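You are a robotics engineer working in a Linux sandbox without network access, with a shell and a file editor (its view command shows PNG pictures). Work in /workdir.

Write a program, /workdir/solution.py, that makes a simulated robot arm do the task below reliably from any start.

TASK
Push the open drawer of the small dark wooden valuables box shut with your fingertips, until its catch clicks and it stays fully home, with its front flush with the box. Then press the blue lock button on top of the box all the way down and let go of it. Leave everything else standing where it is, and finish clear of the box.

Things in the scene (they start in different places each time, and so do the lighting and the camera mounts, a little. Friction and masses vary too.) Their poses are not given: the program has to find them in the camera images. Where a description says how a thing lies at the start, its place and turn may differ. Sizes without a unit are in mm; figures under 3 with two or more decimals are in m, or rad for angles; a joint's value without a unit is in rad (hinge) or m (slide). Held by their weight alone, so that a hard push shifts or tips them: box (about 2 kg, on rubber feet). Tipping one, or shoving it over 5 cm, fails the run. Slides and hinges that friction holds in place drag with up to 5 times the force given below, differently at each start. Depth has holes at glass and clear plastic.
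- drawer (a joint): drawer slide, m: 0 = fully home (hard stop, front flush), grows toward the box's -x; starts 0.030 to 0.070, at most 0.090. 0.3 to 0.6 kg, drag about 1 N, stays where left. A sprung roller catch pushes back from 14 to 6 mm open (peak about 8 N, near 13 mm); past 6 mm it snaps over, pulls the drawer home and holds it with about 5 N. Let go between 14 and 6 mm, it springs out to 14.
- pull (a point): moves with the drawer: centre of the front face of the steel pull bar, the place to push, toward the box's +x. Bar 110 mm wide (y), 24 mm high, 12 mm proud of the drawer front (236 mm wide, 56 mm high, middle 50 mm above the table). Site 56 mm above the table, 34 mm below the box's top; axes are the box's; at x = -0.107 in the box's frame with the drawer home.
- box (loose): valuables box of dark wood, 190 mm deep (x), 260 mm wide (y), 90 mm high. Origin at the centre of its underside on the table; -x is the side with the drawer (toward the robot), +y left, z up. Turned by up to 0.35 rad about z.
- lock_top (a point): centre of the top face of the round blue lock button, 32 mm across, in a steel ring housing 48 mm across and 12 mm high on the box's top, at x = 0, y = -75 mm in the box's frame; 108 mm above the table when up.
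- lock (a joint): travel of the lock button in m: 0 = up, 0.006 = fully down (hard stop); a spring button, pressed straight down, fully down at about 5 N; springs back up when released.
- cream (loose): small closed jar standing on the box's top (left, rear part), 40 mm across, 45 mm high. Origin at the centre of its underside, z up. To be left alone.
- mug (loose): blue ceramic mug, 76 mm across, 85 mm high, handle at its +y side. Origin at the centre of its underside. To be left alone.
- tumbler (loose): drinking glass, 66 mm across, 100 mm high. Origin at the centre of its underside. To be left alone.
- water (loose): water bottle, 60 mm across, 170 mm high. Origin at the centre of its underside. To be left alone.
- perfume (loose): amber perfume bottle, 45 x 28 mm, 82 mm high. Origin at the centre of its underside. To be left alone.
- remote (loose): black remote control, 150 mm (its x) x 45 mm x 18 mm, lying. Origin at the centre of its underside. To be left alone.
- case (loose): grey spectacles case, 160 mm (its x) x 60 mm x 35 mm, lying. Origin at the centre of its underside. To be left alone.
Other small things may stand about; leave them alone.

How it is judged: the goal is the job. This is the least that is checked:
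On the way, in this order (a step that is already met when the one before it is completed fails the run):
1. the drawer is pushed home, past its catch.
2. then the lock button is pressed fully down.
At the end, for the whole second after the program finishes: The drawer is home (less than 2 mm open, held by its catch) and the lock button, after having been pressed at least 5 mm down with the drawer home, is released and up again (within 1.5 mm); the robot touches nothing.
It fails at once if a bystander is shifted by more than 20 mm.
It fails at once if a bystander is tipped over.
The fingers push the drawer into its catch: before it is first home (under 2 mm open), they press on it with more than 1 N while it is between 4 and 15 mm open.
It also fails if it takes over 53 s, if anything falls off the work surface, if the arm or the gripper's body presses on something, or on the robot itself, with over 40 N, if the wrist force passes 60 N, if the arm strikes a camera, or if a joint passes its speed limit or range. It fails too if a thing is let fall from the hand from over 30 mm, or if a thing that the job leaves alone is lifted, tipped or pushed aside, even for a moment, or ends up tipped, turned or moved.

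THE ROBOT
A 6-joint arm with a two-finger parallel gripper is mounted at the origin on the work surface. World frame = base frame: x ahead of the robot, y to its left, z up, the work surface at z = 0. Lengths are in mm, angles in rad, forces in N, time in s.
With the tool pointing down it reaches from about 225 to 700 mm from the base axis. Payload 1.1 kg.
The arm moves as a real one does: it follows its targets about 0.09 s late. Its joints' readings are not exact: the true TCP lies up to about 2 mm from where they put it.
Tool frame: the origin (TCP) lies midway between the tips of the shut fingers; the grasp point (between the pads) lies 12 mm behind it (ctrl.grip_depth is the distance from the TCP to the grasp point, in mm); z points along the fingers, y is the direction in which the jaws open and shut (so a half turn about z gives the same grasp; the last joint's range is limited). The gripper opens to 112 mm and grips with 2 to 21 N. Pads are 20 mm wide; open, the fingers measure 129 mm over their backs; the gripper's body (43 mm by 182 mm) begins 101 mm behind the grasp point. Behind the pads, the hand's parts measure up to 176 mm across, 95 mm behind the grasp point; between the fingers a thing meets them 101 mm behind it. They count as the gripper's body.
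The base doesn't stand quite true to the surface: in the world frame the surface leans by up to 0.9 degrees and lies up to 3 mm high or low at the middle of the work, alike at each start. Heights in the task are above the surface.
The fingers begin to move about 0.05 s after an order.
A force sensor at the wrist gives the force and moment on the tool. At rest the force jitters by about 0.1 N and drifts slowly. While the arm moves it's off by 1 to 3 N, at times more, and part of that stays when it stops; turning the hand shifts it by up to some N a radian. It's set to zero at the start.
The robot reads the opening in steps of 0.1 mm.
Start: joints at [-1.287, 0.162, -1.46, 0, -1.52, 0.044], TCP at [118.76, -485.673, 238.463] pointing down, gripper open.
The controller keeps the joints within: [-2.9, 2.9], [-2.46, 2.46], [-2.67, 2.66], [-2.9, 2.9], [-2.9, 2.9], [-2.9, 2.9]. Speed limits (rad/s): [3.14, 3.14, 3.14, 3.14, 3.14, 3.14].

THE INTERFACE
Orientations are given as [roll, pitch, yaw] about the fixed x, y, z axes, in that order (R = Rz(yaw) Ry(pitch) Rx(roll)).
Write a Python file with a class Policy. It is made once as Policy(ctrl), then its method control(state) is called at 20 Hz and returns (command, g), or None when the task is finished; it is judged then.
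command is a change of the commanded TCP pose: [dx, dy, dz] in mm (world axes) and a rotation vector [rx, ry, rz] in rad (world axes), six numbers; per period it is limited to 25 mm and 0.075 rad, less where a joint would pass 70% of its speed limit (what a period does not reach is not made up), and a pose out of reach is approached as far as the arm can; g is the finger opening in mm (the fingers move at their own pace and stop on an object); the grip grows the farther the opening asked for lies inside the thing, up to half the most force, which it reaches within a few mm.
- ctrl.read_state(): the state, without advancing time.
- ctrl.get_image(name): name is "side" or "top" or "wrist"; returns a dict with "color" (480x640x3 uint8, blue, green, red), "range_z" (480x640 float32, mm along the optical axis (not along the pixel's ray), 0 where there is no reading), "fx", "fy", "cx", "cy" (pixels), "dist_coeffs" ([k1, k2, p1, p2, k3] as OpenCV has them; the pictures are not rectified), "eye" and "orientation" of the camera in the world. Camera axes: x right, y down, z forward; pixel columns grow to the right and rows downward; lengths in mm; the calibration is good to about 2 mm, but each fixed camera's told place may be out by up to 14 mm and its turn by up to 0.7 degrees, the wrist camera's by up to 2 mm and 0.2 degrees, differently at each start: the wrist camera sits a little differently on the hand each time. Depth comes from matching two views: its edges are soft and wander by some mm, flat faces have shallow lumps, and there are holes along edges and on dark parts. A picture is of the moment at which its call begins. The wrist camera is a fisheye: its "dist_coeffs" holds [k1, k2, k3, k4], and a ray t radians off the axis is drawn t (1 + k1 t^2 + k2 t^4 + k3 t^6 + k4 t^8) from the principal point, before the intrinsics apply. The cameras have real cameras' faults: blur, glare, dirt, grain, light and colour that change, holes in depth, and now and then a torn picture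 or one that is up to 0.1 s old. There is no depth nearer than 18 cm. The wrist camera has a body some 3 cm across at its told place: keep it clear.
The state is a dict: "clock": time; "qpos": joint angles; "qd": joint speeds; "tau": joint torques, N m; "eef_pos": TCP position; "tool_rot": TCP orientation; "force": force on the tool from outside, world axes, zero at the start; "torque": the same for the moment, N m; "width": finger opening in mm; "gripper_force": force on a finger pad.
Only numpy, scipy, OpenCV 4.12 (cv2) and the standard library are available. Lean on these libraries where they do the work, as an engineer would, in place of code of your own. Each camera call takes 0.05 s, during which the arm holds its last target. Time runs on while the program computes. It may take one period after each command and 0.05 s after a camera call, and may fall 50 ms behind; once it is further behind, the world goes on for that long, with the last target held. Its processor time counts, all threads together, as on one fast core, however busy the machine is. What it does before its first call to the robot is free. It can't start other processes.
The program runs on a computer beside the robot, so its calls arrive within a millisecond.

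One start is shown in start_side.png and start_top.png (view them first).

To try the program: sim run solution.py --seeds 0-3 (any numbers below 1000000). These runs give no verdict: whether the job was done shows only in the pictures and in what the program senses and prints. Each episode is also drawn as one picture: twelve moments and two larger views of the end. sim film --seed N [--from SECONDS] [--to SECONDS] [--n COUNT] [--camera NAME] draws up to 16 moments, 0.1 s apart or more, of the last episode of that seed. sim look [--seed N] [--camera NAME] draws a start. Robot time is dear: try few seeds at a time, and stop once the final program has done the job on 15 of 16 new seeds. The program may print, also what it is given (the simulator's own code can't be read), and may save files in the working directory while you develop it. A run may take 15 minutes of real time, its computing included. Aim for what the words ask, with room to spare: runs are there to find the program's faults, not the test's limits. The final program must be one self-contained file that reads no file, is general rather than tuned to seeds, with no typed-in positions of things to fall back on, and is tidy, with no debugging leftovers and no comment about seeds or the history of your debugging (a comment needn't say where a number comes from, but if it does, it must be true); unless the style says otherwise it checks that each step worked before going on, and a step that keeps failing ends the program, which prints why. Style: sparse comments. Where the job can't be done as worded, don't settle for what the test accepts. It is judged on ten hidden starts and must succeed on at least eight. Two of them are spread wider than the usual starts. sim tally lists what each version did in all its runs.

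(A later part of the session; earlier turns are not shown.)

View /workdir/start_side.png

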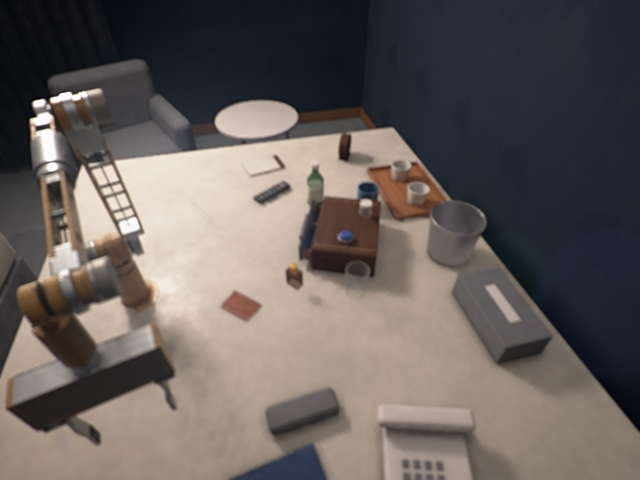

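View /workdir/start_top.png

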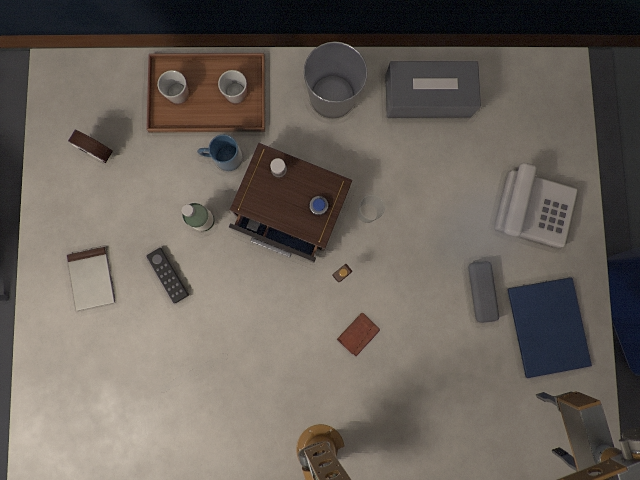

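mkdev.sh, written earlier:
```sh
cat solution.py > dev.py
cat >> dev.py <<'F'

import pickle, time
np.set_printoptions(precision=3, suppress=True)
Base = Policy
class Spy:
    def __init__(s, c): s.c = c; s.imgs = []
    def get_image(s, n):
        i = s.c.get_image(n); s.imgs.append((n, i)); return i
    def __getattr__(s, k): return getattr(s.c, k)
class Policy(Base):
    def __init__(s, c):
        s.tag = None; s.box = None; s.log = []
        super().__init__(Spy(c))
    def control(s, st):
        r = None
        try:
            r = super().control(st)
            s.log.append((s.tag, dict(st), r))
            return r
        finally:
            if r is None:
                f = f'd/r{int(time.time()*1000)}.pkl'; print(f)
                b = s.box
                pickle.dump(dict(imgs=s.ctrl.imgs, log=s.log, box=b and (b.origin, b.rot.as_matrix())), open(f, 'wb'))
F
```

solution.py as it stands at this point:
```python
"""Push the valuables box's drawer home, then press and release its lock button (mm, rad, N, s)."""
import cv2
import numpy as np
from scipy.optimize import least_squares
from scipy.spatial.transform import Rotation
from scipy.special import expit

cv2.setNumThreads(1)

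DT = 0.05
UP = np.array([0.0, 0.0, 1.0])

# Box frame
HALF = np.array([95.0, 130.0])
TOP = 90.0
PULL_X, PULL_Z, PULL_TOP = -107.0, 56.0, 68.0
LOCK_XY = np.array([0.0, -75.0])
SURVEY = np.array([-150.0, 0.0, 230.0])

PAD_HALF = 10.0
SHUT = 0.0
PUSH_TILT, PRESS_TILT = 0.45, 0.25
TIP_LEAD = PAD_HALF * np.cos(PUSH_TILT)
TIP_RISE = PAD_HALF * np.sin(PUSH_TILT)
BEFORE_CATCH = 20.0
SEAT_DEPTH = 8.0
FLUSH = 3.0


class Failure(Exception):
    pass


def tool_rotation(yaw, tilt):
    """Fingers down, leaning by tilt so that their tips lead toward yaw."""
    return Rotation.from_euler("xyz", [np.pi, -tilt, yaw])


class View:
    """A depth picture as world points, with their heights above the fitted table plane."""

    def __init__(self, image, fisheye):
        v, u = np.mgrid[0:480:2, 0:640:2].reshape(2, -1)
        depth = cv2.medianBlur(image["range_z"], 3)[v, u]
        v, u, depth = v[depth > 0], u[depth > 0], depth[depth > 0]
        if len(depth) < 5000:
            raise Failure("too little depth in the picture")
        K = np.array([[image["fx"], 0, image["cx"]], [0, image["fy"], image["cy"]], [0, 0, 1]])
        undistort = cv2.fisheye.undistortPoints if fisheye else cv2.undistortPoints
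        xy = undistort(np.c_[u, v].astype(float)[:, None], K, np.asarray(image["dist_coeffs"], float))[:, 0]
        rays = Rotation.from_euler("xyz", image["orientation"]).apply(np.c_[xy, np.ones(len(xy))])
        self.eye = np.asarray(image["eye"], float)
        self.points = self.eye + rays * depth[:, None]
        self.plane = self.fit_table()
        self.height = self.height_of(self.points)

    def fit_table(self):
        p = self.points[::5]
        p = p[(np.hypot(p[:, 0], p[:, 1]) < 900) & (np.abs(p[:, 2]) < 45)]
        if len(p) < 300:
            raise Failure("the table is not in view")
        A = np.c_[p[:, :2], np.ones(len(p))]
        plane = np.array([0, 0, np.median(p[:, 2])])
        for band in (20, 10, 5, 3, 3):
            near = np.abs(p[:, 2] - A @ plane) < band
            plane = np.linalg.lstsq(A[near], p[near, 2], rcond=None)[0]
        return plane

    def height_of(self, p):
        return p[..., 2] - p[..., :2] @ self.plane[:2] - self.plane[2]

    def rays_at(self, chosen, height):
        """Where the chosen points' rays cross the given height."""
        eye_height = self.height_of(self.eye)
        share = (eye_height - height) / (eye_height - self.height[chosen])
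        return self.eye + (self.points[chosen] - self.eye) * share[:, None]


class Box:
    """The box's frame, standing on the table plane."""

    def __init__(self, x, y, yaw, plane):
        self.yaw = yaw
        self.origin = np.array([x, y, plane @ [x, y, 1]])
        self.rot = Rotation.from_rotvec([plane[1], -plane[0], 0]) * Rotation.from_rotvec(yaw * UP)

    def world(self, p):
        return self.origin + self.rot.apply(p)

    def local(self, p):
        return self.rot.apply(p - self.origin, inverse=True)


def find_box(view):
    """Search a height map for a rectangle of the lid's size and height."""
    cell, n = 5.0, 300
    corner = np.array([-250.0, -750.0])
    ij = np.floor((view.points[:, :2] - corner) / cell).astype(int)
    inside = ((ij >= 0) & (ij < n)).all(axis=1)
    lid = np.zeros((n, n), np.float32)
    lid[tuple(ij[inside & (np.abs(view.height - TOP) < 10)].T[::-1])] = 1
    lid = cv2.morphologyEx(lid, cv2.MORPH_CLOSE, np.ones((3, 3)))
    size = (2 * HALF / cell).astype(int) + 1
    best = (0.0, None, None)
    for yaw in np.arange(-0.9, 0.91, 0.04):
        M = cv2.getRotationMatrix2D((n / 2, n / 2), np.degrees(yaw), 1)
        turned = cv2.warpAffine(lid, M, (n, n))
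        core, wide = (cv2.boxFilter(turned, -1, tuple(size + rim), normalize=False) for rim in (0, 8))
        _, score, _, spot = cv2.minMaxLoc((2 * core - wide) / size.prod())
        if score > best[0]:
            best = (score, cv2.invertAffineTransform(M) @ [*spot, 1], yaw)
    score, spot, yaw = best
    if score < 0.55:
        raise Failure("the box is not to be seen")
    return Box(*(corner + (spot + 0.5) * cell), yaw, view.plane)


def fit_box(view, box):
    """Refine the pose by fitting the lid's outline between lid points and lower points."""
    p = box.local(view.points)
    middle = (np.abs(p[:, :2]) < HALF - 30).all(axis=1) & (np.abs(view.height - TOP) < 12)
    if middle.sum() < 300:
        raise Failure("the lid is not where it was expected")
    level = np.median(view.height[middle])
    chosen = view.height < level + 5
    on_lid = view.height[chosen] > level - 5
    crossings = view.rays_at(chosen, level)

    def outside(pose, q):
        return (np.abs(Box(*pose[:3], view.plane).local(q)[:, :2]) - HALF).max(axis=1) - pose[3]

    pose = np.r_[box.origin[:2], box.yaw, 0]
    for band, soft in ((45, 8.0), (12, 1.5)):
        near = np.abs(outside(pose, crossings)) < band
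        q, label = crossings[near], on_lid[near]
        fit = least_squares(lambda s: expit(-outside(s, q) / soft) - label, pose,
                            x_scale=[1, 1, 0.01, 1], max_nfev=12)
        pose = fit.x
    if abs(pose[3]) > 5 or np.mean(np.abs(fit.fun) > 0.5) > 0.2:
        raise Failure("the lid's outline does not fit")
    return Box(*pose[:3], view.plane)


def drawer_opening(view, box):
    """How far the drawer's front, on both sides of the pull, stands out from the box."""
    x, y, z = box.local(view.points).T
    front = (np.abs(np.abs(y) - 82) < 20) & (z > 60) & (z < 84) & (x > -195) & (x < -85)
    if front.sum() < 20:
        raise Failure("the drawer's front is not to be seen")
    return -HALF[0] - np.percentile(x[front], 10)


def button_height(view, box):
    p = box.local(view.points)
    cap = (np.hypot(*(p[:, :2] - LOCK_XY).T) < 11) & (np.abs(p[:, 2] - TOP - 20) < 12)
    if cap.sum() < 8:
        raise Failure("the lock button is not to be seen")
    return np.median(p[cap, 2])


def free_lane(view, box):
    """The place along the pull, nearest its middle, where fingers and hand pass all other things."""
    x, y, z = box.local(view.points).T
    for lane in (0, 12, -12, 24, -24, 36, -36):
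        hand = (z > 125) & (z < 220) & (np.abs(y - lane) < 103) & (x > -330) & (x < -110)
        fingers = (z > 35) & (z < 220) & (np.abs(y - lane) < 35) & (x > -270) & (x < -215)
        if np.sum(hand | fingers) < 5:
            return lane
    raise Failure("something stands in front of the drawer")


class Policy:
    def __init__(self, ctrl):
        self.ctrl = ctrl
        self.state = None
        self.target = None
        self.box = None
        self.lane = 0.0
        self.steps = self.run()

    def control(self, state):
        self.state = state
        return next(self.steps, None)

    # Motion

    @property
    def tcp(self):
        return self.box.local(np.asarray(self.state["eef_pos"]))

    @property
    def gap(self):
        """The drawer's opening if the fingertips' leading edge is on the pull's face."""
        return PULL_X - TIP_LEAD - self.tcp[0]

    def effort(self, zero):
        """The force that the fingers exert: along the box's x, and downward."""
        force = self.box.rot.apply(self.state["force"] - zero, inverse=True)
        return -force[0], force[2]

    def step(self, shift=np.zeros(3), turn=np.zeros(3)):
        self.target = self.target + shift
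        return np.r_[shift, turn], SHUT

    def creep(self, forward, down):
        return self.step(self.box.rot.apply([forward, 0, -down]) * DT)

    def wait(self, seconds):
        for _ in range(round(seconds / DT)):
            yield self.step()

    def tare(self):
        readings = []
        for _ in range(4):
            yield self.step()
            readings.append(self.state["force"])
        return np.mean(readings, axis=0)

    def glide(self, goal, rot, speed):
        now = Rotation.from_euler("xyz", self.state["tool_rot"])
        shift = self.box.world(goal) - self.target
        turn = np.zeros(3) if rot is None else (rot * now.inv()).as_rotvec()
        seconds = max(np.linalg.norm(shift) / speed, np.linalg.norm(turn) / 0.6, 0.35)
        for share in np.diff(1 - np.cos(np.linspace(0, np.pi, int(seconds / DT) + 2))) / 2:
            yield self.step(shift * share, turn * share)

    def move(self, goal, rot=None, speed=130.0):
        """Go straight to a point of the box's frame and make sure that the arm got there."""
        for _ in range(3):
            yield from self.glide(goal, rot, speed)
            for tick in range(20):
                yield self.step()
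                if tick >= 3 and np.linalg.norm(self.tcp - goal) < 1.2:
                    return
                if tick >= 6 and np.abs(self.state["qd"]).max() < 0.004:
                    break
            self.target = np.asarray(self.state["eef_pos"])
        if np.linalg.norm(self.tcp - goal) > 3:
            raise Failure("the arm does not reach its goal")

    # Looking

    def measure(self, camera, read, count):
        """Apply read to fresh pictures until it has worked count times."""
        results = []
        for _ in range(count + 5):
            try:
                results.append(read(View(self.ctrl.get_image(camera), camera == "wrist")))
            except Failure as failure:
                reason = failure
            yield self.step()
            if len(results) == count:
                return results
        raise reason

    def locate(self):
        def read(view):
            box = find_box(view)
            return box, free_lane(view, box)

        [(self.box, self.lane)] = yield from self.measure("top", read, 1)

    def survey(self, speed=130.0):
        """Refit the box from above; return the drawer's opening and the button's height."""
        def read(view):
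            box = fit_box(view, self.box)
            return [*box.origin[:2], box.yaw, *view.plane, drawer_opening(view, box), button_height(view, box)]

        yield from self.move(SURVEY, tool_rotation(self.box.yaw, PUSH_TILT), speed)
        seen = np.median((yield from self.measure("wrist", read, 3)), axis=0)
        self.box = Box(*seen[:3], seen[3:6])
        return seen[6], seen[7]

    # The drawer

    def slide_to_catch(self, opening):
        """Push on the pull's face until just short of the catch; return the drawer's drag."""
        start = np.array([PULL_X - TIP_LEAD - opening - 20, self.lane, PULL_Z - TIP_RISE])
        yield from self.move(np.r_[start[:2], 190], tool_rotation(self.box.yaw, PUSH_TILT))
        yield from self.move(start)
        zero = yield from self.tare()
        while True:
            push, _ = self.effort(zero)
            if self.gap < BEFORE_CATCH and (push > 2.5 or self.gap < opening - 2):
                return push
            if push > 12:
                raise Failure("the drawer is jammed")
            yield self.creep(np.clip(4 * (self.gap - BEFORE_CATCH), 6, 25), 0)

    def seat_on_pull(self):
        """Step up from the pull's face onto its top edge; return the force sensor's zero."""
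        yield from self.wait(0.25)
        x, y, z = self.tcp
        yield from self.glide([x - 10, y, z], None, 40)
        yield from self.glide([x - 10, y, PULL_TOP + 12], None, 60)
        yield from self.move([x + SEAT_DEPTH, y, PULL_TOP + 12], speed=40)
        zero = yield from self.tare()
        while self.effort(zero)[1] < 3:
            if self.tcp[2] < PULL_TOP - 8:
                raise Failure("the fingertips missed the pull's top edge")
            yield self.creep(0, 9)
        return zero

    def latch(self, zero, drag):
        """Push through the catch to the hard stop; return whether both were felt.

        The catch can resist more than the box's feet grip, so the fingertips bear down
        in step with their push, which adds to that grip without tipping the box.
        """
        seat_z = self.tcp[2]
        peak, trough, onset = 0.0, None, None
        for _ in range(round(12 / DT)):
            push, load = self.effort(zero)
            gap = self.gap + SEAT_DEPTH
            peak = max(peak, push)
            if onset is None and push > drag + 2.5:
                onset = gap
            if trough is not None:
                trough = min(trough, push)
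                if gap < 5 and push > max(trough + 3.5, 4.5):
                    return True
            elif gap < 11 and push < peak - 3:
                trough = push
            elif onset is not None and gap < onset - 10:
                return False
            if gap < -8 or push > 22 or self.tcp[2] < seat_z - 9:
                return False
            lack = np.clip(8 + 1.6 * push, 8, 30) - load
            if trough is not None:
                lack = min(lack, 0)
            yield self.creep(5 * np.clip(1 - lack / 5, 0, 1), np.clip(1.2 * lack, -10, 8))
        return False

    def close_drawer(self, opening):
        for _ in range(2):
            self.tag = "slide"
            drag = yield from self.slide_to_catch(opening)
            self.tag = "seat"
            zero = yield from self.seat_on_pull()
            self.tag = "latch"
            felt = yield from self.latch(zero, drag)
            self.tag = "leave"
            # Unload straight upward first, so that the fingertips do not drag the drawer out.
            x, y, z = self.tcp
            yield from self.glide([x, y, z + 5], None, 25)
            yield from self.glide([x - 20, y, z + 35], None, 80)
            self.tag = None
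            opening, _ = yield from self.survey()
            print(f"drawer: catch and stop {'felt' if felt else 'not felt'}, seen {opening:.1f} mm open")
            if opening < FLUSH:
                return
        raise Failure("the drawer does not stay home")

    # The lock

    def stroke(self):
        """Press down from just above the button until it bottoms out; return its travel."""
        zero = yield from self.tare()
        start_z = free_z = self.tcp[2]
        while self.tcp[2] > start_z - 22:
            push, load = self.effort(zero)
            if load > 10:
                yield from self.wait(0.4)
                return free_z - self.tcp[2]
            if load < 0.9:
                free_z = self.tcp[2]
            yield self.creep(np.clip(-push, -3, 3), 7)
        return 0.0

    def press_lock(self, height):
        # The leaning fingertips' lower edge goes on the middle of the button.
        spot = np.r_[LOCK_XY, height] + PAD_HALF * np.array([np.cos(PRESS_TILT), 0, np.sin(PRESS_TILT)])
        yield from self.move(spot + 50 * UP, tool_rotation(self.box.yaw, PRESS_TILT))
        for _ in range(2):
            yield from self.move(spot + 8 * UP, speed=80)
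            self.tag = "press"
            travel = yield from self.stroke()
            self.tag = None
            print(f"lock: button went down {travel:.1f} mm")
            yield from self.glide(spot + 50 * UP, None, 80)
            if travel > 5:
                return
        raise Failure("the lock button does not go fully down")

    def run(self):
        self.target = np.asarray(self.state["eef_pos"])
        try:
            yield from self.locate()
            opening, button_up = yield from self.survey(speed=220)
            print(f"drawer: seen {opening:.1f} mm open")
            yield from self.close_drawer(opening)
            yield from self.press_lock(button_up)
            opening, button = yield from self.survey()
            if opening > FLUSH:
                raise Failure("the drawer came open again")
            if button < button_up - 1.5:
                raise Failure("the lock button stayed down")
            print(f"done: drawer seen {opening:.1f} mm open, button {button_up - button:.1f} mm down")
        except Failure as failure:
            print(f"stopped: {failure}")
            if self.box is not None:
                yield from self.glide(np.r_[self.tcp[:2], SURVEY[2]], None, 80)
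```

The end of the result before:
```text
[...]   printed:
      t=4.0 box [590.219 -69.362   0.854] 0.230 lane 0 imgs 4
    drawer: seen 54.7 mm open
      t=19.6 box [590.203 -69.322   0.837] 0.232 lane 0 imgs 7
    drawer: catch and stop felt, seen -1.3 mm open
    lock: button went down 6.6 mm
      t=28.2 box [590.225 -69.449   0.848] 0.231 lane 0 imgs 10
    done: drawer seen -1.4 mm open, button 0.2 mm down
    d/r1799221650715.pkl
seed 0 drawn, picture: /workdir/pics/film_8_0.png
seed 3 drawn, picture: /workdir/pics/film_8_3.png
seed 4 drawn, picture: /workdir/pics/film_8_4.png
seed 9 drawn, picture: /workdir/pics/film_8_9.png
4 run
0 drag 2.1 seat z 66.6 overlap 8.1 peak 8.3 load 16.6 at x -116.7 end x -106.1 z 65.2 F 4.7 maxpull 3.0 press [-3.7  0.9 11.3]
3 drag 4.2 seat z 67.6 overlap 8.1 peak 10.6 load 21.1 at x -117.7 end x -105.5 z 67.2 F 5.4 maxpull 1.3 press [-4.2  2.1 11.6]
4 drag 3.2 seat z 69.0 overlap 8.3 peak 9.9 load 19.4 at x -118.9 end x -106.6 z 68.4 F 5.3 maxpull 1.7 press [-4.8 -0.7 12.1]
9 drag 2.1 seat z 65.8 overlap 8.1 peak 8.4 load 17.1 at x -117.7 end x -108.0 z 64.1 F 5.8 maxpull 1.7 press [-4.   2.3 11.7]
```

```bash
cd /workdir; cat > t3.py <<'E'
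import pickle,glob,numpy as np,solution as S,cv2
from scipy.spatial.transform import Rotation as Ro
src=open('solution.py').read().replace("    if score < 0.55","    print('score %.2f'%score,end=' ')\n    if score < 0.55").replace("    if abs(pose[3]) > 5","    print('fit %.1f %.3f'%(pose[3],np.mean(np.abs(fit.fun)>.5)),end=' ')\n    if abs(pose[3]) > 5").replace("        if np.sum(hand | fingers)","        print('lane',np.sum(hand|fingers),end=' ')\n        if np.sum(hand | fingers)").replace("    if front.sum()","    print('front',front.sum(),end=' ')\n    if front.sum()").replace("    if cap.sum()","    print('cap',cap.sum(),end=' ')\n    if cap.sum()")
G={};exec(src,G);Q=[];P=[]
for f in sorted(glob.glob('d/r*.pkl')):
    D=pickle.load(open(f,'rb'));v=G['View'](D['imgs'][0][1],False);b=G['find_box'](v);G['free_lane'](v,b)
    p=b.local(v.points);t=p[(p[:,2]>125)&(p[:,2]<220)&(p[:,0]>-330)&(p[:,0]<-90)]
    print('tall|y|',np.sort(np.abs(t[:,1]))[:1].round(),end=' ')
    w=G['View'](D['imgs'][1][1],True);c=G['fit_box'](w,b);G['drawer_opening'](w,c);G['button_height'](w,c);print((c.origin-b.origin).round(),round(c.yaw-b.yaw,3))
    for k,s,r in D['log']:
        if abs(s['qpos'][3])<.05: Q.append(s['qpos']);P.append(s['eef_pos'])
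Q=np.array(Q);P=np.array(P);a=Q[:,1];b=a-Q[:,2];c=b-Q[:,4]
r=P[:,0]*np.cos(Q[:,0])+P[:,1]*np.sin(Q[:,0]);o=np.ones(len(a))
A=np.r_[np.c_[np.sin(a),np.sin(b),np.sin(c),0*o],np.c_[np.cos(a),np.cos(b),np.cos(c),o]];x=np.linalg.lstsq(A,np.r_[r,P[:,2]],rcond=None)[0];print(x,np.abs(A@x-np.r_[r,P[:,2]]).max())
def q3(r,z,t):
    d=np.hypot(r-x[2]*np.sin(t),z+x[2]*np.cos(t)-x[3]);return np.arccos((d*d-x[0]**2-x[1]**2)/(2*x[0]*x[1]))
for r in (260,280,300,330): print(r,q3(r,50,.45))
for r in (760,800,830): print(r,q3(r,165,.25))
E
python3 t3.py
```

View /workdir/pics/film_8_3.png

```text
score 0.85 lane 0 tall|y| [185.] fit -1.8 0.040 front 274 cap 131 [-3. -2.  7.] -0.007
score 0.84 lane 0 tall|y| [] fit -1.6 0.034 front 282 cap 120 [-5.  8. -5.] -0.0
score 0.84 lane 0 tall|y| [] fit -1.4 0.038 front 282 cap 125 [-6.  8. -5.] -0.004
score 0.85 lane 0 tall|y| [] fit -1.4 0.031 front 302 cap 123 [-2. 10. -1.] -0.002
score 0.83 lane 0 tall|y| [615.] fit -1.5 0.034 front 346 cap 128 [ 3. -5. 12.] 0.016
score 0.82 lane 0 tall|y| [] fit -1.8 0.033 front 360 cap 124 [-12.  -3.  -7.] 0.02
score 0.84 lane 0 tall|y| [] fit -1.9 0.024 front 301 cap 130 [-14.  -7.   1.] 0.008
[383.08380052 438.64138338 314.22982344 196.46017871] 2.371368847197388
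260 2.7104805356996686
280 2.673950147840106
300 2.6349631733218835
330 2.5727943618723947
760 0.9302571396526238
800 0.7000717497113917
830 0.4591699110783946
```

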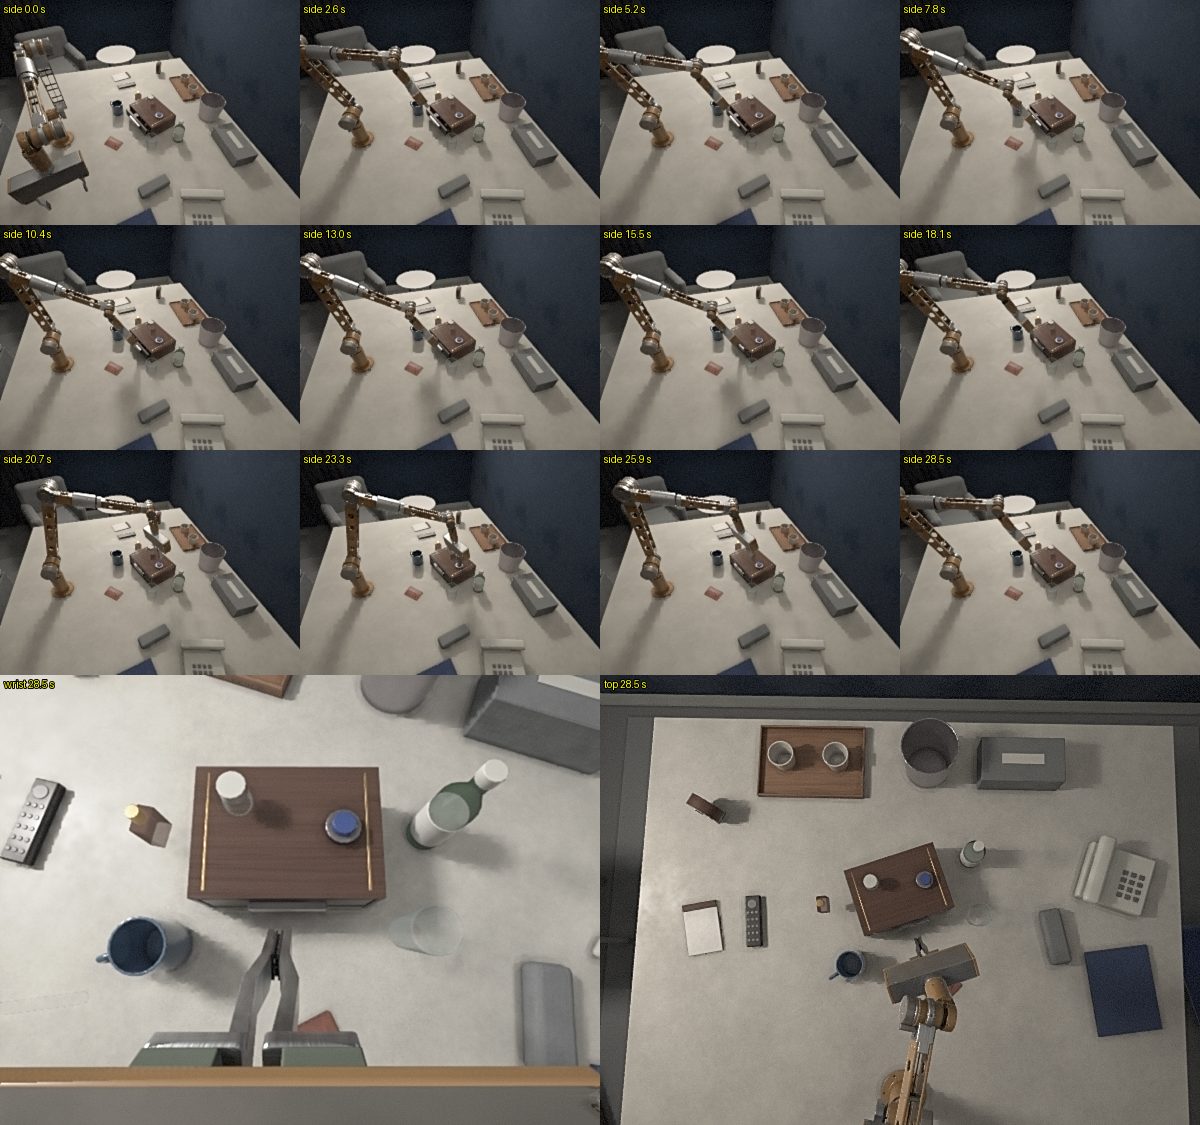

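```bash
cd /workdir; cat > edit.py <<'E'
import re
s=open('solution.py').read()
def rep(a,b):
    global s
    assert a in s,a
    s=s.replace(a,b)
s=re.sub(r' *self\.tag = .*\n','',s)
rep('''    """How far the drawer's front, on both sides of the pull, stands out from the box."""''','''    """How far the drawer's front stands out; of its two sides, the one with less in front of it."""''')
rep('''    front = (np.abs(np.abs(y) - 82) < 20) & (z > 60) & (z < 84) & (x > -195) & (x < -85)
    if front.sum() < 20:
        raise Failure("the drawer's front is not to be seen")
    return -HALF[0] - np.percentile(x[front], 10)
''','''    front = (z > 60) & (z < 84) & (x > -195) & (x < -85)
    sides = [x[front & (np.abs(y - middle) < 20)] for middle in (-82, 82)]
    if min(map(len, sides)) < 10:
        raise Failure("the drawer's front is not to be seen")
    return -HALF[0] - max(np.percentile(side, 10) for side in sides)
''')
rep("PAD_HALF = 10.0\n","# Hand\nPAD_HALF = 10.0\n")
rep("BEFORE_CATCH = 20.0\nSEAT_DEPTH = 8.0\nFLUSH = 3.0\n","""
BEFORE_CATCH = 20.0  # opening at which the fingertips step up onto the pull
SEAT_DEPTH = 8.0  # how far they then reach over its top edge
FLUSH = 2.0
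""")
rep("    # Motion\n\n","");rep("    # Looking\n\n","");rep("    # The drawer\n\n","");rep("    # The lock\n\n","")
rep("button {button_up - button:.1f} mm down\")","button up again\")")
open('solution.py','w').write(s)
E
python3 edit.py; sh mkdev.sh; cat >> dev.py <<'E'
    def latch(s, zero, drag):
        if hasattr(s, 'once'):
            return (yield from super().latch(zero, drag))
        s.once = 1
        g = super().latch(zero, drag)
        while s.gap + SEAT_DEPTH > 11: yield next(g)
        return False
E
sim run dev.py --seeds 8; cat solution.py
```

```text
seed 8: ran (40.9 s)
  peaks (forces smoothed over 0.04 s; joint_speed as a share of its limit): {'wrist_N': 19.42, 'joint_speed': 0.25}
  printed:
      t=4.5 box [628.497 156.333   1.218] 0.580 lane 0 imgs 4
    drawer: seen 61.7 mm open
      t=17.6 box [628.714 156.189   1.189] 0.581 lane 0 imgs 7
    drawer: catch and stop not felt, seen 12.4 mm open
      t=31.2 box [628.44  156.032   1.216] 0.579 lane 0 imgs 10
    drawer: catch and stop felt, seen -0.6 mm open
    lock: button went down 6.6 mm
      t=39.6 box [628.479 156.056   1.211] 0.577 lane 0 imgs 13
    done: drawer seen -1.0 mm open, button up again
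    d/r1799221719266.pkl
seed 8 drawn, picture: /workdir/pics/film_9_8.png
1 run
"""Push the valuables box's drawer home, then press and release its lock button (mm, rad, N, s)."""
import cv2
import numpy as np
from scipy.optimize import least_squares
from scipy.spatial.transform import Rotation
from scipy.special import expit

cv2.setNumThreads(1)

DT = 0.05
UP = np.array([0.0, 0.0, 1.0])

# Box frame
HALF = np.array([95.0, 130.0])
TOP = 90.0
PULL_X, PULL_Z, PULL_TOP = -107.0, 56.0, 68.0
LOCK_XY = np.array([0.0, -75.0])
SURVEY = np.array([-150.0, 0.0, 230.0])

# Hand
PAD_HALF = 10.0
SHUT = 0.0
PUSH_TILT, PRESS_TILT = 0.45, 0.25
TIP_LEAD = PAD_HALF * np.cos(PUSH_TILT)
TIP_RISE = PAD_HALF * np.sin(PUSH_TILT)

BEFORE_CATCH = 20.0  # opening at which the fingertips step up onto the pull
SEAT_DEPTH = 8.0  # how far they then reach over its top edge
FLUSH = 2.0


class Failure(Exception):
    pass


def tool_rotation(yaw, tilt):
    """Fingers down, leaning by tilt so that their tips lead toward yaw."""
    return Rotation.from_euler("xyz", [np.pi, -tilt, yaw])


class View:
    """A depth picture as world points, with their heights above the fitted table plane."""

    def __init__(self, image, fisheye):
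        v, u = np.mgrid[0:480:2, 0:640:2].reshape(2, -1)
        depth = cv2.medianBlur(image["range_z"], 3)[v, u]
        v, u, depth = v[depth > 0], u[depth > 0], depth[depth > 0]
        if len(depth) < 5000:
            raise Failure("too little depth in the picture")
        K = np.array([[image["fx"], 0, image["cx"]], [0, image["fy"], image["cy"]], [0, 0, 1]])
        undistort = cv2.fisheye.undistortPoints if fisheye else cv2.undistortPoints
        xy = undistort(np.c_[u, v].astype(float)[:, None], K, np.asarray(image["dist_coeffs"], float))[:, 0]
        rays = Rotation.from_euler("xyz", image["orientation"]).apply(np.c_[xy, np.ones(len(xy))])
        self.eye = np.asarray(image["eye"], float)
        self.points = self.eye + rays * depth[:, None]
        self.plane = self.fit_table()
        self.height = self.height_of(self.points)

    def fit_table(self):
        p = self.points[::5]
        p = p[(np.hypot(p[:, 0], p[:, 1]) < 900) & (np.abs(p[:, 2]) < 45)]
        if len(p) < 300:
            raise Failure("the table is not in view")
        A = np.c_[p[:, :2], np.ones(len(p))]
        plane = np.array([0, 0, np.median(p[:, 2])])
        for band in (20, 10, 5, 3, 3):
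            near = np.abs(p[:, 2] - A @ plane) < band
            plane = np.linalg.lstsq(A[near], p[near, 2], rcond=None)[0]
        return plane

    def height_of(self, p):
        return p[..., 2] - p[..., :2] @ self.plane[:2] - self.plane[2]

    def rays_at(self, chosen, height):
        """Where the chosen points' rays cross the given height."""
        eye_height = self.height_of(self.eye)
        share = (eye_height - height) / (eye_height - self.height[chosen])
        return self.eye + (self.points[chosen] - self.eye) * share[:, None]


class Box:
    """The box's frame, standing on the table plane."""

    def __init__(self, x, y, yaw, plane):
        self.yaw = yaw
        self.origin = np.array([x, y, plane @ [x, y, 1]])
        self.rot = Rotation.from_rotvec([plane[1], -plane[0], 0]) * Rotation.from_rotvec(yaw * UP)

    def world(self, p):
        return self.origin + self.rot.apply(p)

    def local(self, p):
        return self.rot.apply(p - self.origin, inverse=True)


def find_box(view):
    """Search a height map for a rectangle of the lid's size and height."""
    cell, n = 5.0, 300
    corner = np.array([-250.0, -750.0])
    ij = np.floor((view.points[:, :2] - corner) / cell).astype(int)
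    inside = ((ij >= 0) & (ij < n)).all(axis=1)
    lid = np.zeros((n, n), np.float32)
    lid[tuple(ij[inside & (np.abs(view.height - TOP) < 10)].T[::-1])] = 1
    lid = cv2.morphologyEx(lid, cv2.MORPH_CLOSE, np.ones((3, 3)))
    size = (2 * HALF / cell).astype(int) + 1
    best = (0.0, None, None)
    for yaw in np.arange(-0.9, 0.91, 0.04):
        M = cv2.getRotationMatrix2D((n / 2, n / 2), np.degrees(yaw), 1)
        turned = cv2.warpAffine(lid, M, (n, n))
        core, wide = (cv2.boxFilter(turned, -1, tuple(size + rim), normalize=False) for rim in (0, 8))
        _, score, _, spot = cv2.minMaxLoc((2 * core - wide) / size.prod())
        if score > best[0]:
            best = (score, cv2.invertAffineTransform(M) @ [*spot, 1], yaw)
    score, spot, yaw = best
    if score < 0.55:
        raise Failure("the box is not to be seen")
    return Box(*(corner + (spot + 0.5) * cell), yaw, view.plane)


def fit_box(view, box):
    """Refine the pose by fitting the lid's outline between lid points and lower points."""
    p = box.local(view.points)
    middle = (np.abs(p[:, :2]) < HALF - 30).all(axis=1) & (np.abs(view.height - TOP) < 12)
    if middle.sum() < 300:
        raise Failure("the lid is not where it was expected")
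    level = np.median(view.height[middle])
    chosen = view.height < level + 5
    on_lid = view.height[chosen] > level - 5
    crossings = view.rays_at(chosen, level)

    def outside(pose, q):
        return (np.abs(Box(*pose[:3], view.plane).local(q)[:, :2]) - HALF).max(axis=1) - pose[3]

    pose = np.r_[box.origin[:2], box.yaw, 0]
    for band, soft in ((45, 8.0), (12, 1.5)):
        near = np.abs(outside(pose, crossings)) < band
        q, label = crossings[near], on_lid[near]
        fit = least_squares(lambda s: expit(-outside(s, q) / soft) - label, pose,
                            x_scale=[1, 1, 0.01, 1], max_nfev=12)
        pose = fit.x
    if abs(pose[3]) > 5 or np.mean(np.abs(fit.fun) > 0.5) > 0.2:
        raise Failure("the lid's outline does not fit")
    return Box(*pose[:3], view.plane)


def drawer_opening(view, box):
    """How far the drawer's front stands out; of its two sides, the one with less in front of it."""
    x, y, z = box.local(view.points).T
    front = (z > 60) & (z < 84) & (x > -195) & (x < -85)
    sides = [x[front & (np.abs(y - middle) < 20)] for middle in (-82, 82)]
    if min(map(len, sides)) < 10:
        raise Failure("the drawer's front is not to be seen")
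    return -HALF[0] - max(np.percentile(side, 10) for side in sides)


def button_height(view, box):
    p = box.local(view.points)
    cap = (np.hypot(*(p[:, :2] - LOCK_XY).T) < 11) & (np.abs(p[:, 2] - TOP - 20) < 12)
    if cap.sum() < 8:
        raise Failure("the lock button is not to be seen")
    return np.median(p[cap, 2])


def free_lane(view, box):
    """The place along the pull, nearest its middle, where fingers and hand pass all other things."""
    x, y, z = box.local(view.points).T
    for lane in (0, 12, -12, 24, -24, 36, -36):
        hand = (z > 125) & (z < 220) & (np.abs(y - lane) < 103) & (x > -330) & (x < -110)
        fingers = (z > 35) & (z < 220) & (np.abs(y - lane) < 35) & (x > -270) & (x < -215)
        if np.sum(hand | fingers) < 5:
            return lane
    raise Failure("something stands in front of the drawer")


class Policy:
    def __init__(self, ctrl):
        self.ctrl = ctrl
        self.state = None
        self.target = None
        self.box = None
        self.lane = 0.0
        self.steps = self.run()

    def control(self, state):
        self.state = state
        return next(self.steps, None)

    @property
    def tcp(self):
        return self.box.local(np.asarray(self.state["eef_pos"]))

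    @property
    def gap(self):
        """The drawer's opening if the fingertips' leading edge is on the pull's face."""
        return PULL_X - TIP_LEAD - self.tcp[0]

    def effort(self, zero):
        """The force that the fingers exert: along the box's x, and downward."""
        force = self.box.rot.apply(self.state["force"] - zero, inverse=True)
        return -force[0], force[2]

    def step(self, shift=np.zeros(3), turn=np.zeros(3)):
        self.target = self.target + shift
        return np.r_[shift, turn], SHUT

    def creep(self, forward, down):
        return self.step(self.box.rot.apply([forward, 0, -down]) * DT)

    def wait(self, seconds):
        for _ in range(round(seconds / DT)):
            yield self.step()

    def tare(self):
        readings = []
        for _ in range(4):
            yield self.step()
            readings.append(self.state["force"])
        return np.mean(readings, axis=0)

    def glide(self, goal, rot, speed):
        now = Rotation.from_euler("xyz", self.state["tool_rot"])
        shift = self.box.world(goal) - self.target
        turn = np.zeros(3) if rot is None else (rot * now.inv()).as_rotvec()
        seconds = max(np.linalg.norm(shift) / speed, np.linalg.norm(turn) / 0.6, 0.35)
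        for share in np.diff(1 - np.cos(np.linspace(0, np.pi, int(seconds / DT) + 2))) / 2:
            yield self.step(shift * share, turn * share)

    def move(self, goal, rot=None, speed=130.0):
        """Go straight to a point of the box's frame and make sure that the arm got there."""
        for _ in range(3):
            yield from self.glide(goal, rot, speed)
            for tick in range(20):
                yield self.step()
                if tick >= 3 and np.linalg.norm(self.tcp - goal) < 1.2:
                    return
                if tick >= 6 and np.abs(self.state["qd"]).max() < 0.004:
                    break
            self.target = np.asarray(self.state["eef_pos"])
        if np.linalg.norm(self.tcp - goal) > 3:
            raise Failure("the arm does not reach its goal")

    def measure(self, camera, read, count):
        """Apply read to fresh pictures until it has worked count times."""
        results = []
        for _ in range(count + 5):
            try:
                results.append(read(View(self.ctrl.get_image(camera), camera == "wrist")))
            except Failure as failure:
                reason = failure
            yield self.step()
            if len(results) == count:
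                return results
        raise reason

    def locate(self):
        def read(view):
            box = find_box(view)
            return box, free_lane(view, box)

        [(self.box, self.lane)] = yield from self.measure("top", read, 1)

    def survey(self, speed=130.0):
        """Refit the box from above; return the drawer's opening and the button's height."""
        def read(view):
            box = fit_box(view, self.box)
            return [*box.origin[:2], box.yaw, *view.plane, drawer_opening(view, box), button_height(view, box)]

        yield from self.move(SURVEY, tool_rotation(self.box.yaw, PUSH_TILT), speed)
        seen = np.median((yield from self.measure("wrist", read, 3)), axis=0)
        self.box = Box(*seen[:3], seen[3:6])
        return seen[6], seen[7]

    def slide_to_catch(self, opening):
        """Push on the pull's face until just short of the catch; return the drawer's drag."""
        start = np.array([PULL_X - TIP_LEAD - opening - 20, self.lane, PULL_Z - TIP_RISE])
        yield from self.move(np.r_[start[:2], 190], tool_rotation(self.box.yaw, PUSH_TILT))
        yield from self.move(start)
        zero = yield from self.tare()
        while True:
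            push, _ = self.effort(zero)
            if self.gap < BEFORE_CATCH and (push > 2.5 or self.gap < opening - 2):
                return push
            if push > 12:
                raise Failure("the drawer is jammed")
            yield self.creep(np.clip(4 * (self.gap - BEFORE_CATCH), 6, 25), 0)

    def seat_on_pull(self):
        """Step up from the pull's face onto its top edge; return the force sensor's zero."""
        yield from self.wait(0.25)
        x, y, z = self.tcp
        yield from self.glide([x - 10, y, z], None, 40)
        yield from self.glide([x - 10, y, PULL_TOP + 12], None, 60)
        yield from self.move([x + SEAT_DEPTH, y, PULL_TOP + 12], speed=40)
        zero = yield from self.tare()
        while self.effort(zero)[1] < 3:
            if self.tcp[2] < PULL_TOP - 8:
                raise Failure("the fingertips missed the pull's top edge")
            yield self.creep(0, 9)
        return zero

    def latch(self, zero, drag):
        """Push through the catch to the hard stop; return whether both were felt.

        The catch can resist more than the box's feet grip, so the fingertips bear down
        in step with their push, which adds to that grip without tipping the box.
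        """
        seat_z = self.tcp[2]
        peak, trough, onset = 0.0, None, None
        for _ in range(round(12 / DT)):
            push, load = self.effort(zero)
            gap = self.gap + SEAT_DEPTH
            peak = max(peak, push)
            if onset is None and push > drag + 2.5:
                onset = gap
            if trough is not None:
                trough = min(trough, push)
                if gap < 5 and push > max(trough + 3.5, 4.5):
                    return True
            elif gap < 11 and push < peak - 3:
                trough = push
            elif onset is not None and gap < onset - 10:
                return False
            if gap < -8 or push > 22 or self.tcp[2] < seat_z - 9:
                return False
            lack = np.clip(8 + 1.6 * push, 8, 30) - load
            if trough is not None:
                lack = min(lack, 0)
            yield self.creep(5 * np.clip(1 - lack / 5, 0, 1), np.clip(1.2 * lack, -10, 8))
        return False

    def close_drawer(self, opening):
        for _ in range(2):
            drag = yield from self.slide_to_catch(opening)
            zero = yield from self.seat_on_pull()
            felt = yield from self.latch(zero, drag)
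            # Unload straight upward first, so that the fingertips do not drag the drawer out.
            x, y, z = self.tcp
            yield from self.glide([x, y, z + 5], None, 25)
            yield from self.glide([x - 20, y, z + 35], None, 80)
            opening, _ = yield from self.survey()
            print(f"drawer: catch and stop {'felt' if felt else 'not felt'}, seen {opening:.1f} mm open")
            if opening < FLUSH:
                return
        raise Failure("the drawer does not stay home")

    def stroke(self):
        """Press down from just above the button until it bottoms out; return its travel."""
        zero = yield from self.tare()
        start_z = free_z = self.tcp[2]
        while self.tcp[2] > start_z - 22:
            push, load = self.effort(zero)
            if load > 10:
                yield from self.wait(0.4)
                return free_z - self.tcp[2]
            if load < 0.9:
                free_z = self.tcp[2]
            yield self.creep(np.clip(-push, -3, 3), 7)
        return 0.0

    def press_lock(self, height):
        # The leaning fingertips' lower edge goes on the middle of the button.
        spot = np.r_[LOCK_XY, height] + PAD_HALF * np.array([np.cos(PRESS_TILT), 0, np.sin(PRESS_TILT)])
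        yield from self.move(spot + 50 * UP, tool_rotation(self.box.yaw, PRESS_TILT))
        for _ in range(2):
            yield from self.move(spot + 8 * UP, speed=80)
            travel = yield from self.stroke()
            print(f"lock: button went down {travel:.1f} mm")
            yield from self.glide(spot + 50 * UP, None, 80)
            if travel > 5:
                return
        raise Failure("the lock button does not go fully down")

    def run(self):
        self.target = np.asarray(self.state["eef_pos"])
        try:
            yield from self.locate()
            opening, button_up = yield from self.survey(speed=220)
            print(f"drawer: seen {opening:.1f} mm open")
            yield from self.close_drawer(opening)
            yield from self.press_lock(button_up)
            opening, button = yield from self.survey()
            if opening > FLUSH:
                raise Failure("the drawer came open again")
            if button < button_up - 1.5:
                raise Failure("the lock button stayed down")
            print(f"done: drawer seen {opening:.1f} mm open, button up again")
        except Failure as failure:
            print(f"stopped: {failure}")
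            if self.box is not None:
                yield from self.glide(np.r_[self.tcp[:2], SURVEY[2]], None, 80)
```

```bash
cd /workdir; cat > edit.py <<'E'
s=open('solution.py').read()
def rep(a,b):
    global s
    assert a in s,a
    s=s.replace(a,b)
rep("push, _ = self.effort(zero)","push, load = self.effort(zero)")
rep('''            yield self.creep(np.clip(4 * (self.gap - BEFORE_CATCH), 6, 25), 0)
''','''            down = np.clip(0.6 * push - load, 0, 2) if push > 1.5 else 0
            yield self.creep(np.clip(4 * (self.gap - BEFORE_CATCH), 6, 25), down)
''')
rep("if onset is None and push > drag + 2.5:","if onset is None and gap < 16 and push > max(drag + 2.5, 5.5):")
rep('''            print(f"drawer: seen {opening:.1f} mm open")
''','''            print(f"drawer: seen {opening:.1f} mm open")
            stood = self.box.origin
''')
rep('''            print(f"done: drawer seen {opening:.1f} mm open, button up again")''','''            moved = np.linalg.norm(self.box.origin - stood)
            print(f"done: drawer seen {opening:.1f} mm open, button up again, box moved {moved:.1f} mm")''')
open('solution.py','w').write(s)
E
python3 edit.py; sim run solution.py --seeds 100-107
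```

```text
seed 100: ran (30.25 s)
  peaks (forces smoothed over 0.04 s; joint_speed as a share of its limit): {'wrist_N': 19.99, 'joint_speed': 0.43}
  printed:
    drawer: seen 65.1 mm open
    drawer: catch and stop felt, seen -1.6 mm open
    lock: button went down 6.5 mm
    done: drawer seen -2.0 mm open, button up again, box moved 0.5 mm
seed 101: ran (28.45 s)
  peaks (forces smoothed over 0.04 s; joint_speed as a share of its limit): {'wrist_N': 19.99, 'joint_speed': 0.27}
  printed:
    drawer: seen 39.6 mm open
    drawer: catch and stop felt, seen -1.2 mm open
    lock: button went down 6.6 mm
    done: drawer seen -0.6 mm open, button up again, box moved 0.1 mm
seed 102: ran (28.75 s)
  peaks (forces smoothed over 0.04 s; joint_speed as a share of its limit): {'wrist_N': 20.95, 'joint_speed': 0.32}
  printed:
    drawer: seen 55.0 mm open
    drawer: catch and stop felt, seen 0.1 mm open
    lock: button went down 6.6 mm
    done: drawer seen -0.1 mm open, button up again, box moved 0.3 mm
seed 103: ran (28.95 s)
  peaks (forces smoothed over 0.04 s; joint_speed as a share of its limit): {'wrist_N': 18.38, 'joint_speed': 0.29}
  printed:
    drawer: seen 61.2 mm open
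    drawer: catch and stop felt, seen -0.9 mm open
    lock: button went down 6.5 mm
    done: drawer seen -0.9 mm open, button up again, box moved 0.4 mm
seed 104: ran (28.5 s)
  peaks (forces smoothed over 0.04 s; joint_speed as a share of its limit): {'wrist_N': 19.74, 'joint_speed': 0.41}
  printed:
    drawer: seen 42.7 mm open
    drawer: catch and stop felt, seen -0.5 mm open
    lock: button went down 6.5 mm
    done: drawer seen -0.5 mm open, button up again, box moved 0.4 mm
seed 105: ran (29.55 s)
  peaks (forces smoothed over 0.04 s; joint_speed as a share of its limit): {'wrist_N': 19.88, 'joint_speed': 0.4}
  printed:
    drawer: seen 42.9 mm open
    drawer: catch and stop felt, seen -0.8 mm open
    lock: button went down 6.6 mm
    done: drawer seen -1.0 mm open, button up again, box moved 0.6 mm
seed 106: ran (29.0 s)
  peaks (forces smoothed over 0.04 s; joint_speed as a share of its limit): {'wrist_N': 20.24, 'joint_speed': 0.22}
  printed:
    drawer: seen 66.2 mm open
    drawer: catch and stop felt, seen -0.1 mm open
    lock: button went down 6.6 mm
    done: drawer seen -0.5 mm open, button up again, box moved 0.6 mm
seed 107: ran (28.8 s)
  peaks (forces smoothed over 0.04 s; joint_speed as a share of its limit): {'wrist_N': 18.99, 'joint_speed': 0.3}
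  printed:
    drawer: seen 46.3 mm open
    drawer: catch and stop felt, seen -0.9 mm open
    lock: button went down 6.6 mm
    done: drawer seen -1.5 mm open, button up again, box moved 0.6 mm
seed 100 drawn, picture: /workdir/pics/film_17_100.png
seed 101 drawn, picture: /workdir/pics/film_17_101.png
seed 102 drawn, picture: /workdir/pics/film_17_102.png
seed 103 drawn, picture: /workdir/pics/film_17_103.png
seed 104 drawn, picture: /workdir/pics/film_17_104.png
seed 105 drawn, picture: /workdir/pics/film_17_105.png
seed 106 drawn, picture: /workdir/pics/film_17_106.png
seed 107 drawn, picture: /workdir/pics/film_17_107.png
8 run
```

```bash
cd /workdir; sim run solution.py --seeds 108-115 | grep -v 'printed\|drawn'; sim tally; python3 -c "
import cv2,glob,numpy as np
T=[]
for s in range(100,116):
    im=cv2.imread(glob.glob(f'pics/film_*_{s}.png')[0]); t=cv2.resize(im[675:,:600],(480,360)); cv2.putText(t,str(s),(400,30),0,.9,(0,0,255),2); T.append(t)
cv2.imwrite('m.png',np.vstack([np.hstack(T[i:i+4]) for i in range(0,16,4)]))"
```

View /workdir/m.png

```text
seed 108: ran (27.15 s)
  peaks (forces smoothed over 0.04 s; joint_speed as a share of its limit): {'wrist_N': 18.16, 'joint_speed': 0.25}
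    drawer: seen 37.5 mm open
    drawer: catch and stop felt, seen 0.3 mm open
    lock: button went down 6.6 mm
    done: drawer seen -0.2 mm open, button up again, box moved 0.3 mm
seed 109: ran (29.0 s)
  peaks (forces smoothed over 0.04 s; joint_speed as a share of its limit): {'wrist_N': 17.77, 'joint_speed': 0.48}
    drawer: seen 51.7 mm open
    drawer: catch and stop felt, seen -1.0 mm open
    lock: button went down 6.7 mm
    done: drawer seen -1.2 mm open, button up again, box moved 0.3 mm
seed 110: ran (28.3 s)
  peaks (forces smoothed over 0.04 s; joint_speed as a share of its limit): {'wrist_N': 19.44, 'joint_speed': 0.29}
    drawer: seen 39.4 mm open
    drawer: catch and stop felt, seen -0.3 mm open
    lock: button went down 6.6 mm
    done: drawer seen -0.8 mm open, button up again, box moved 0.4 mm
seed 111: ran (28.9 s)
  peaks (forces smoothed over 0.04 s; joint_speed as a share of its limit): {'wrist_N': 19.95, 'joint_speed': 0.21}
    drawer: seen 57.2 mm open
    drawer: catch and stop felt, seen -0.7 mm open
    lock: button went down 6.5 mm
    done: drawer seen -1.2 mm open, button up again, box moved 0.4 mm
seed 112: ran (29.75 s)
  peaks (forces smoothed over 0.04 s; joint_speed as a share of its limit): {'wrist_N': 25.66, 'joint_speed': 0.53}
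    drawer: seen 29.9 mm open
    drawer: catch and stop felt, seen -1.4 mm open
    lock: button went down 6.5 mm
    done: drawer seen -1.6 mm open, button up again, box moved 0.6 mm
seed 113: ran (28.55 s)
  peaks (forces smoothed over 0.04 s; joint_speed as a share of its limit): {'wrist_N': 20.12, 'joint_speed': 0.25}
    drawer: seen 45.7 mm open
    drawer: catch and stop felt, seen -1.0 mm open
    lock: button went down 6.5 mm
    done: drawer seen -0.8 mm open, button up again, box moved 0.8 mm
seed 114: ran (27.85 s)
  peaks (forces smoothed over 0.04 s; joint_speed as a share of its limit): {'wrist_N': 18.29, 'joint_speed': 0.32}
    drawer: seen 52.3 mm open
    drawer: catch and stop felt, seen -0.0 mm open
    lock: button went down 6.6 mm
    done: drawer seen -0.7 mm open, button up again, box moved 0.2 mm
seed 115: ran (27.1 s)
  peaks (forces smoothed over 0.04 s; joint_speed as a share of its limit): {'wrist_N': 20.18, 'joint_speed': 0.34}
    drawer: seen 28.7 mm open
    drawer: catch and stop felt, seen -1.3 mm open
    lock: button went down 6.5 mm
    done: drawer seen -1.3 mm open, button up again, box moved 0.5 mm
8 run
version 1, probe.py: 1 runs, on seeds 1; peak wrist force 3 N, highest fall 0 mm, largest shift of a thing to be left alone 0 mm
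version 2, dev.py: 2 runs, on seeds 5,8; peak wrist force 11 N, highest fall 0 mm, largest shift of a thing to be left alone 17 mm
version 3, dev.py: 1 runs, on seeds 8; peak wrist force 22 N, highest fall 0 mm, largest shift of a thing to be left alone 0 mm
version 4, dev.py: 4 runs, on seeds 0,3-4,9; peak wrist force 25 N, highest fall 0 mm, largest shift of a thing to be left alone 0 mm
version 5, dev.py: 1 runs, on seeds 8; peak wrist force 19 N, highest fall 0 mm, largest shift of a thing to be left alone 0 mm
version 6, solution.py as it stands: 16 runs, on seeds 100-115; peak wrist force 26 N, highest fall 0 mm, largest shift of a thing to be left alone 0 mm
```

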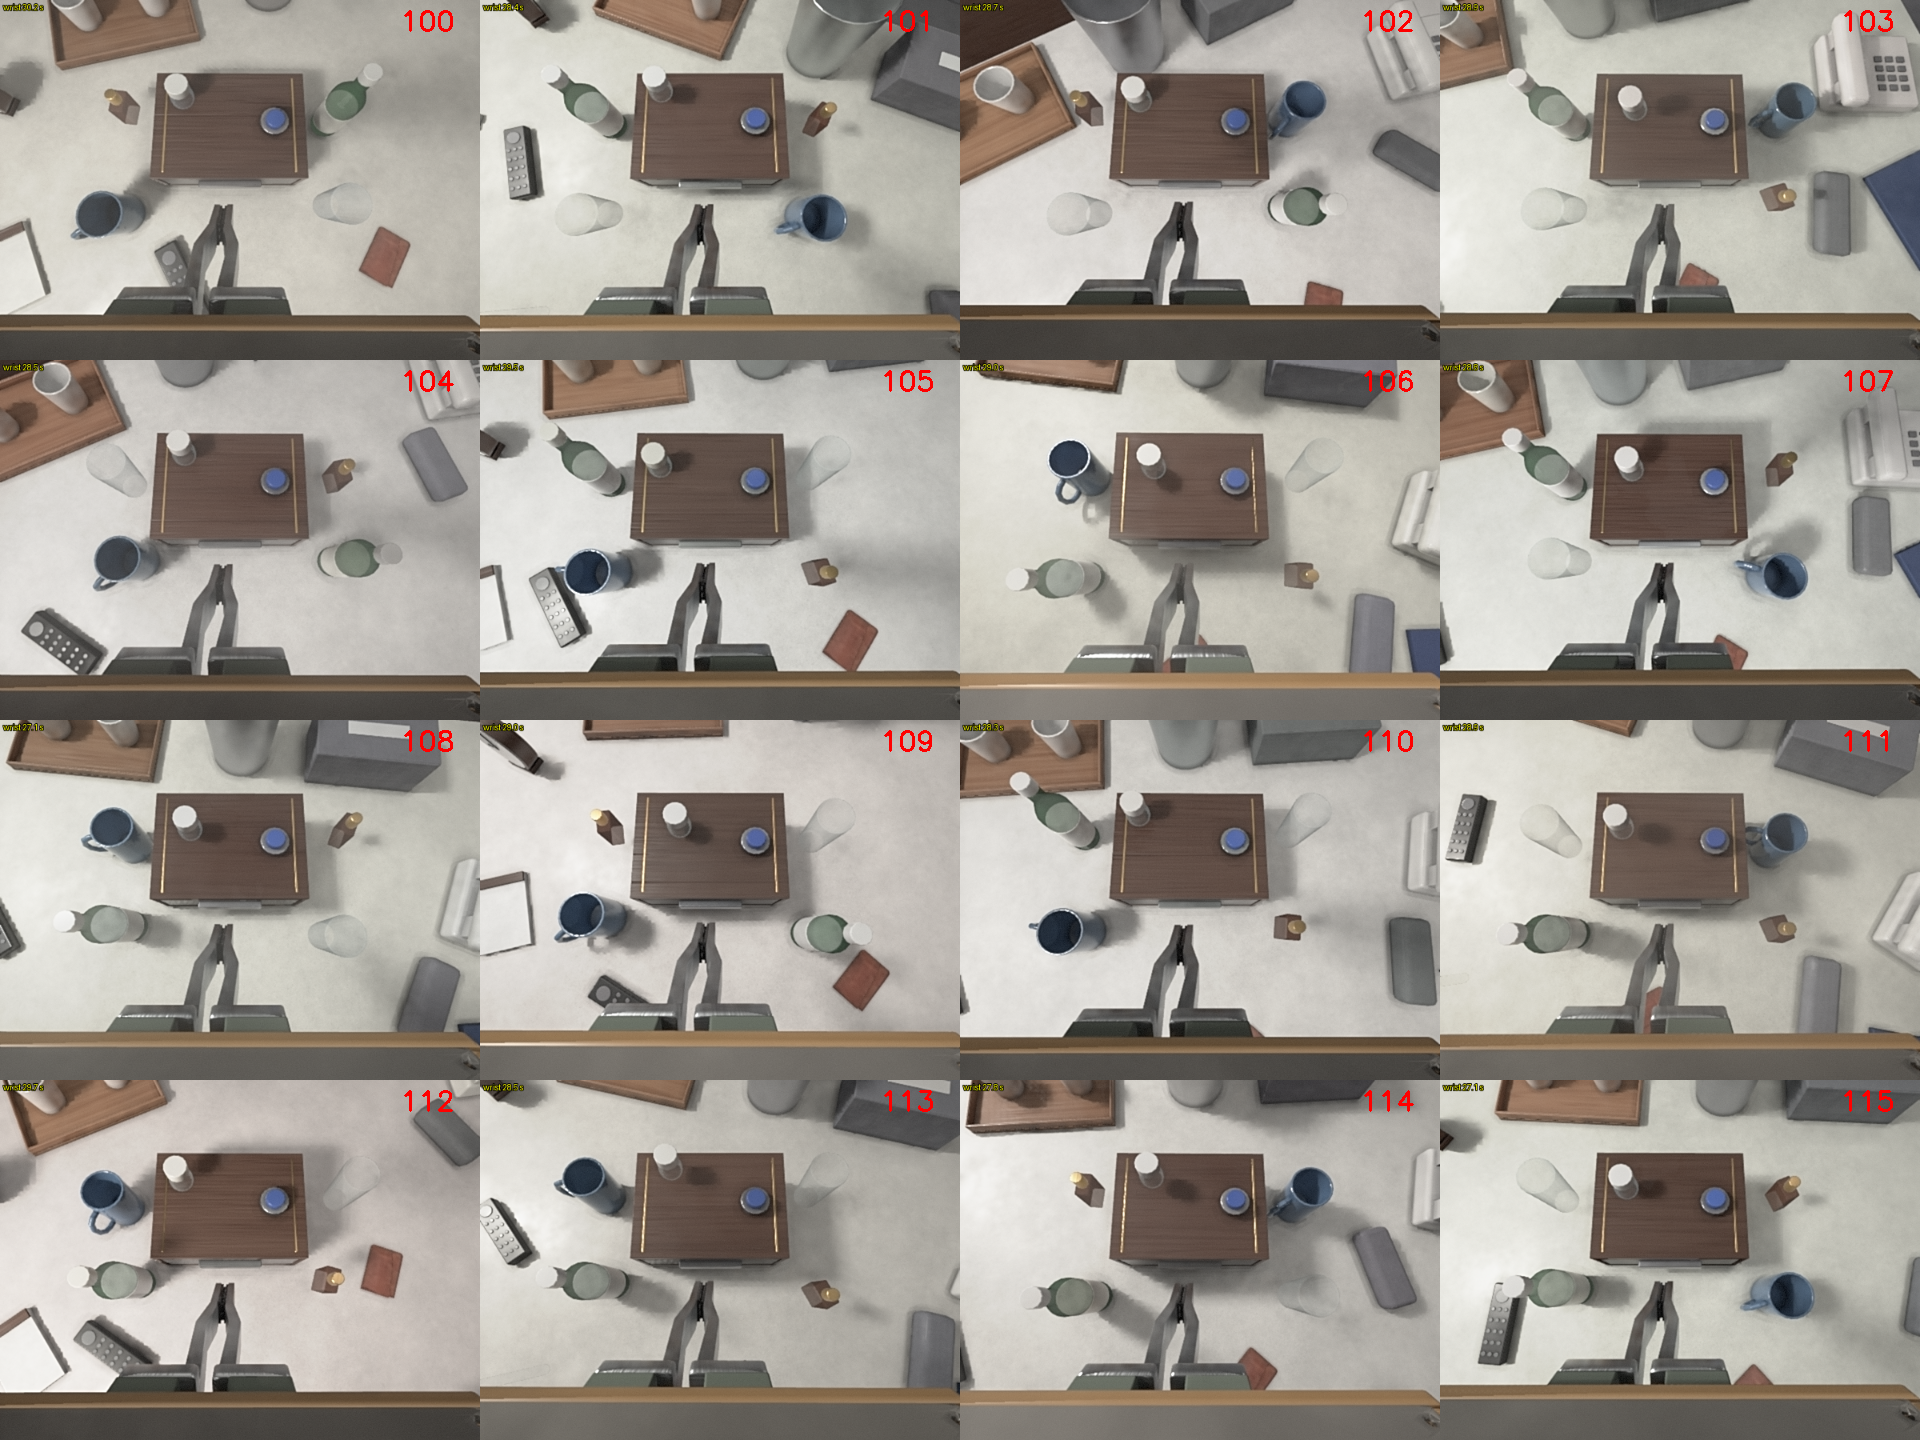

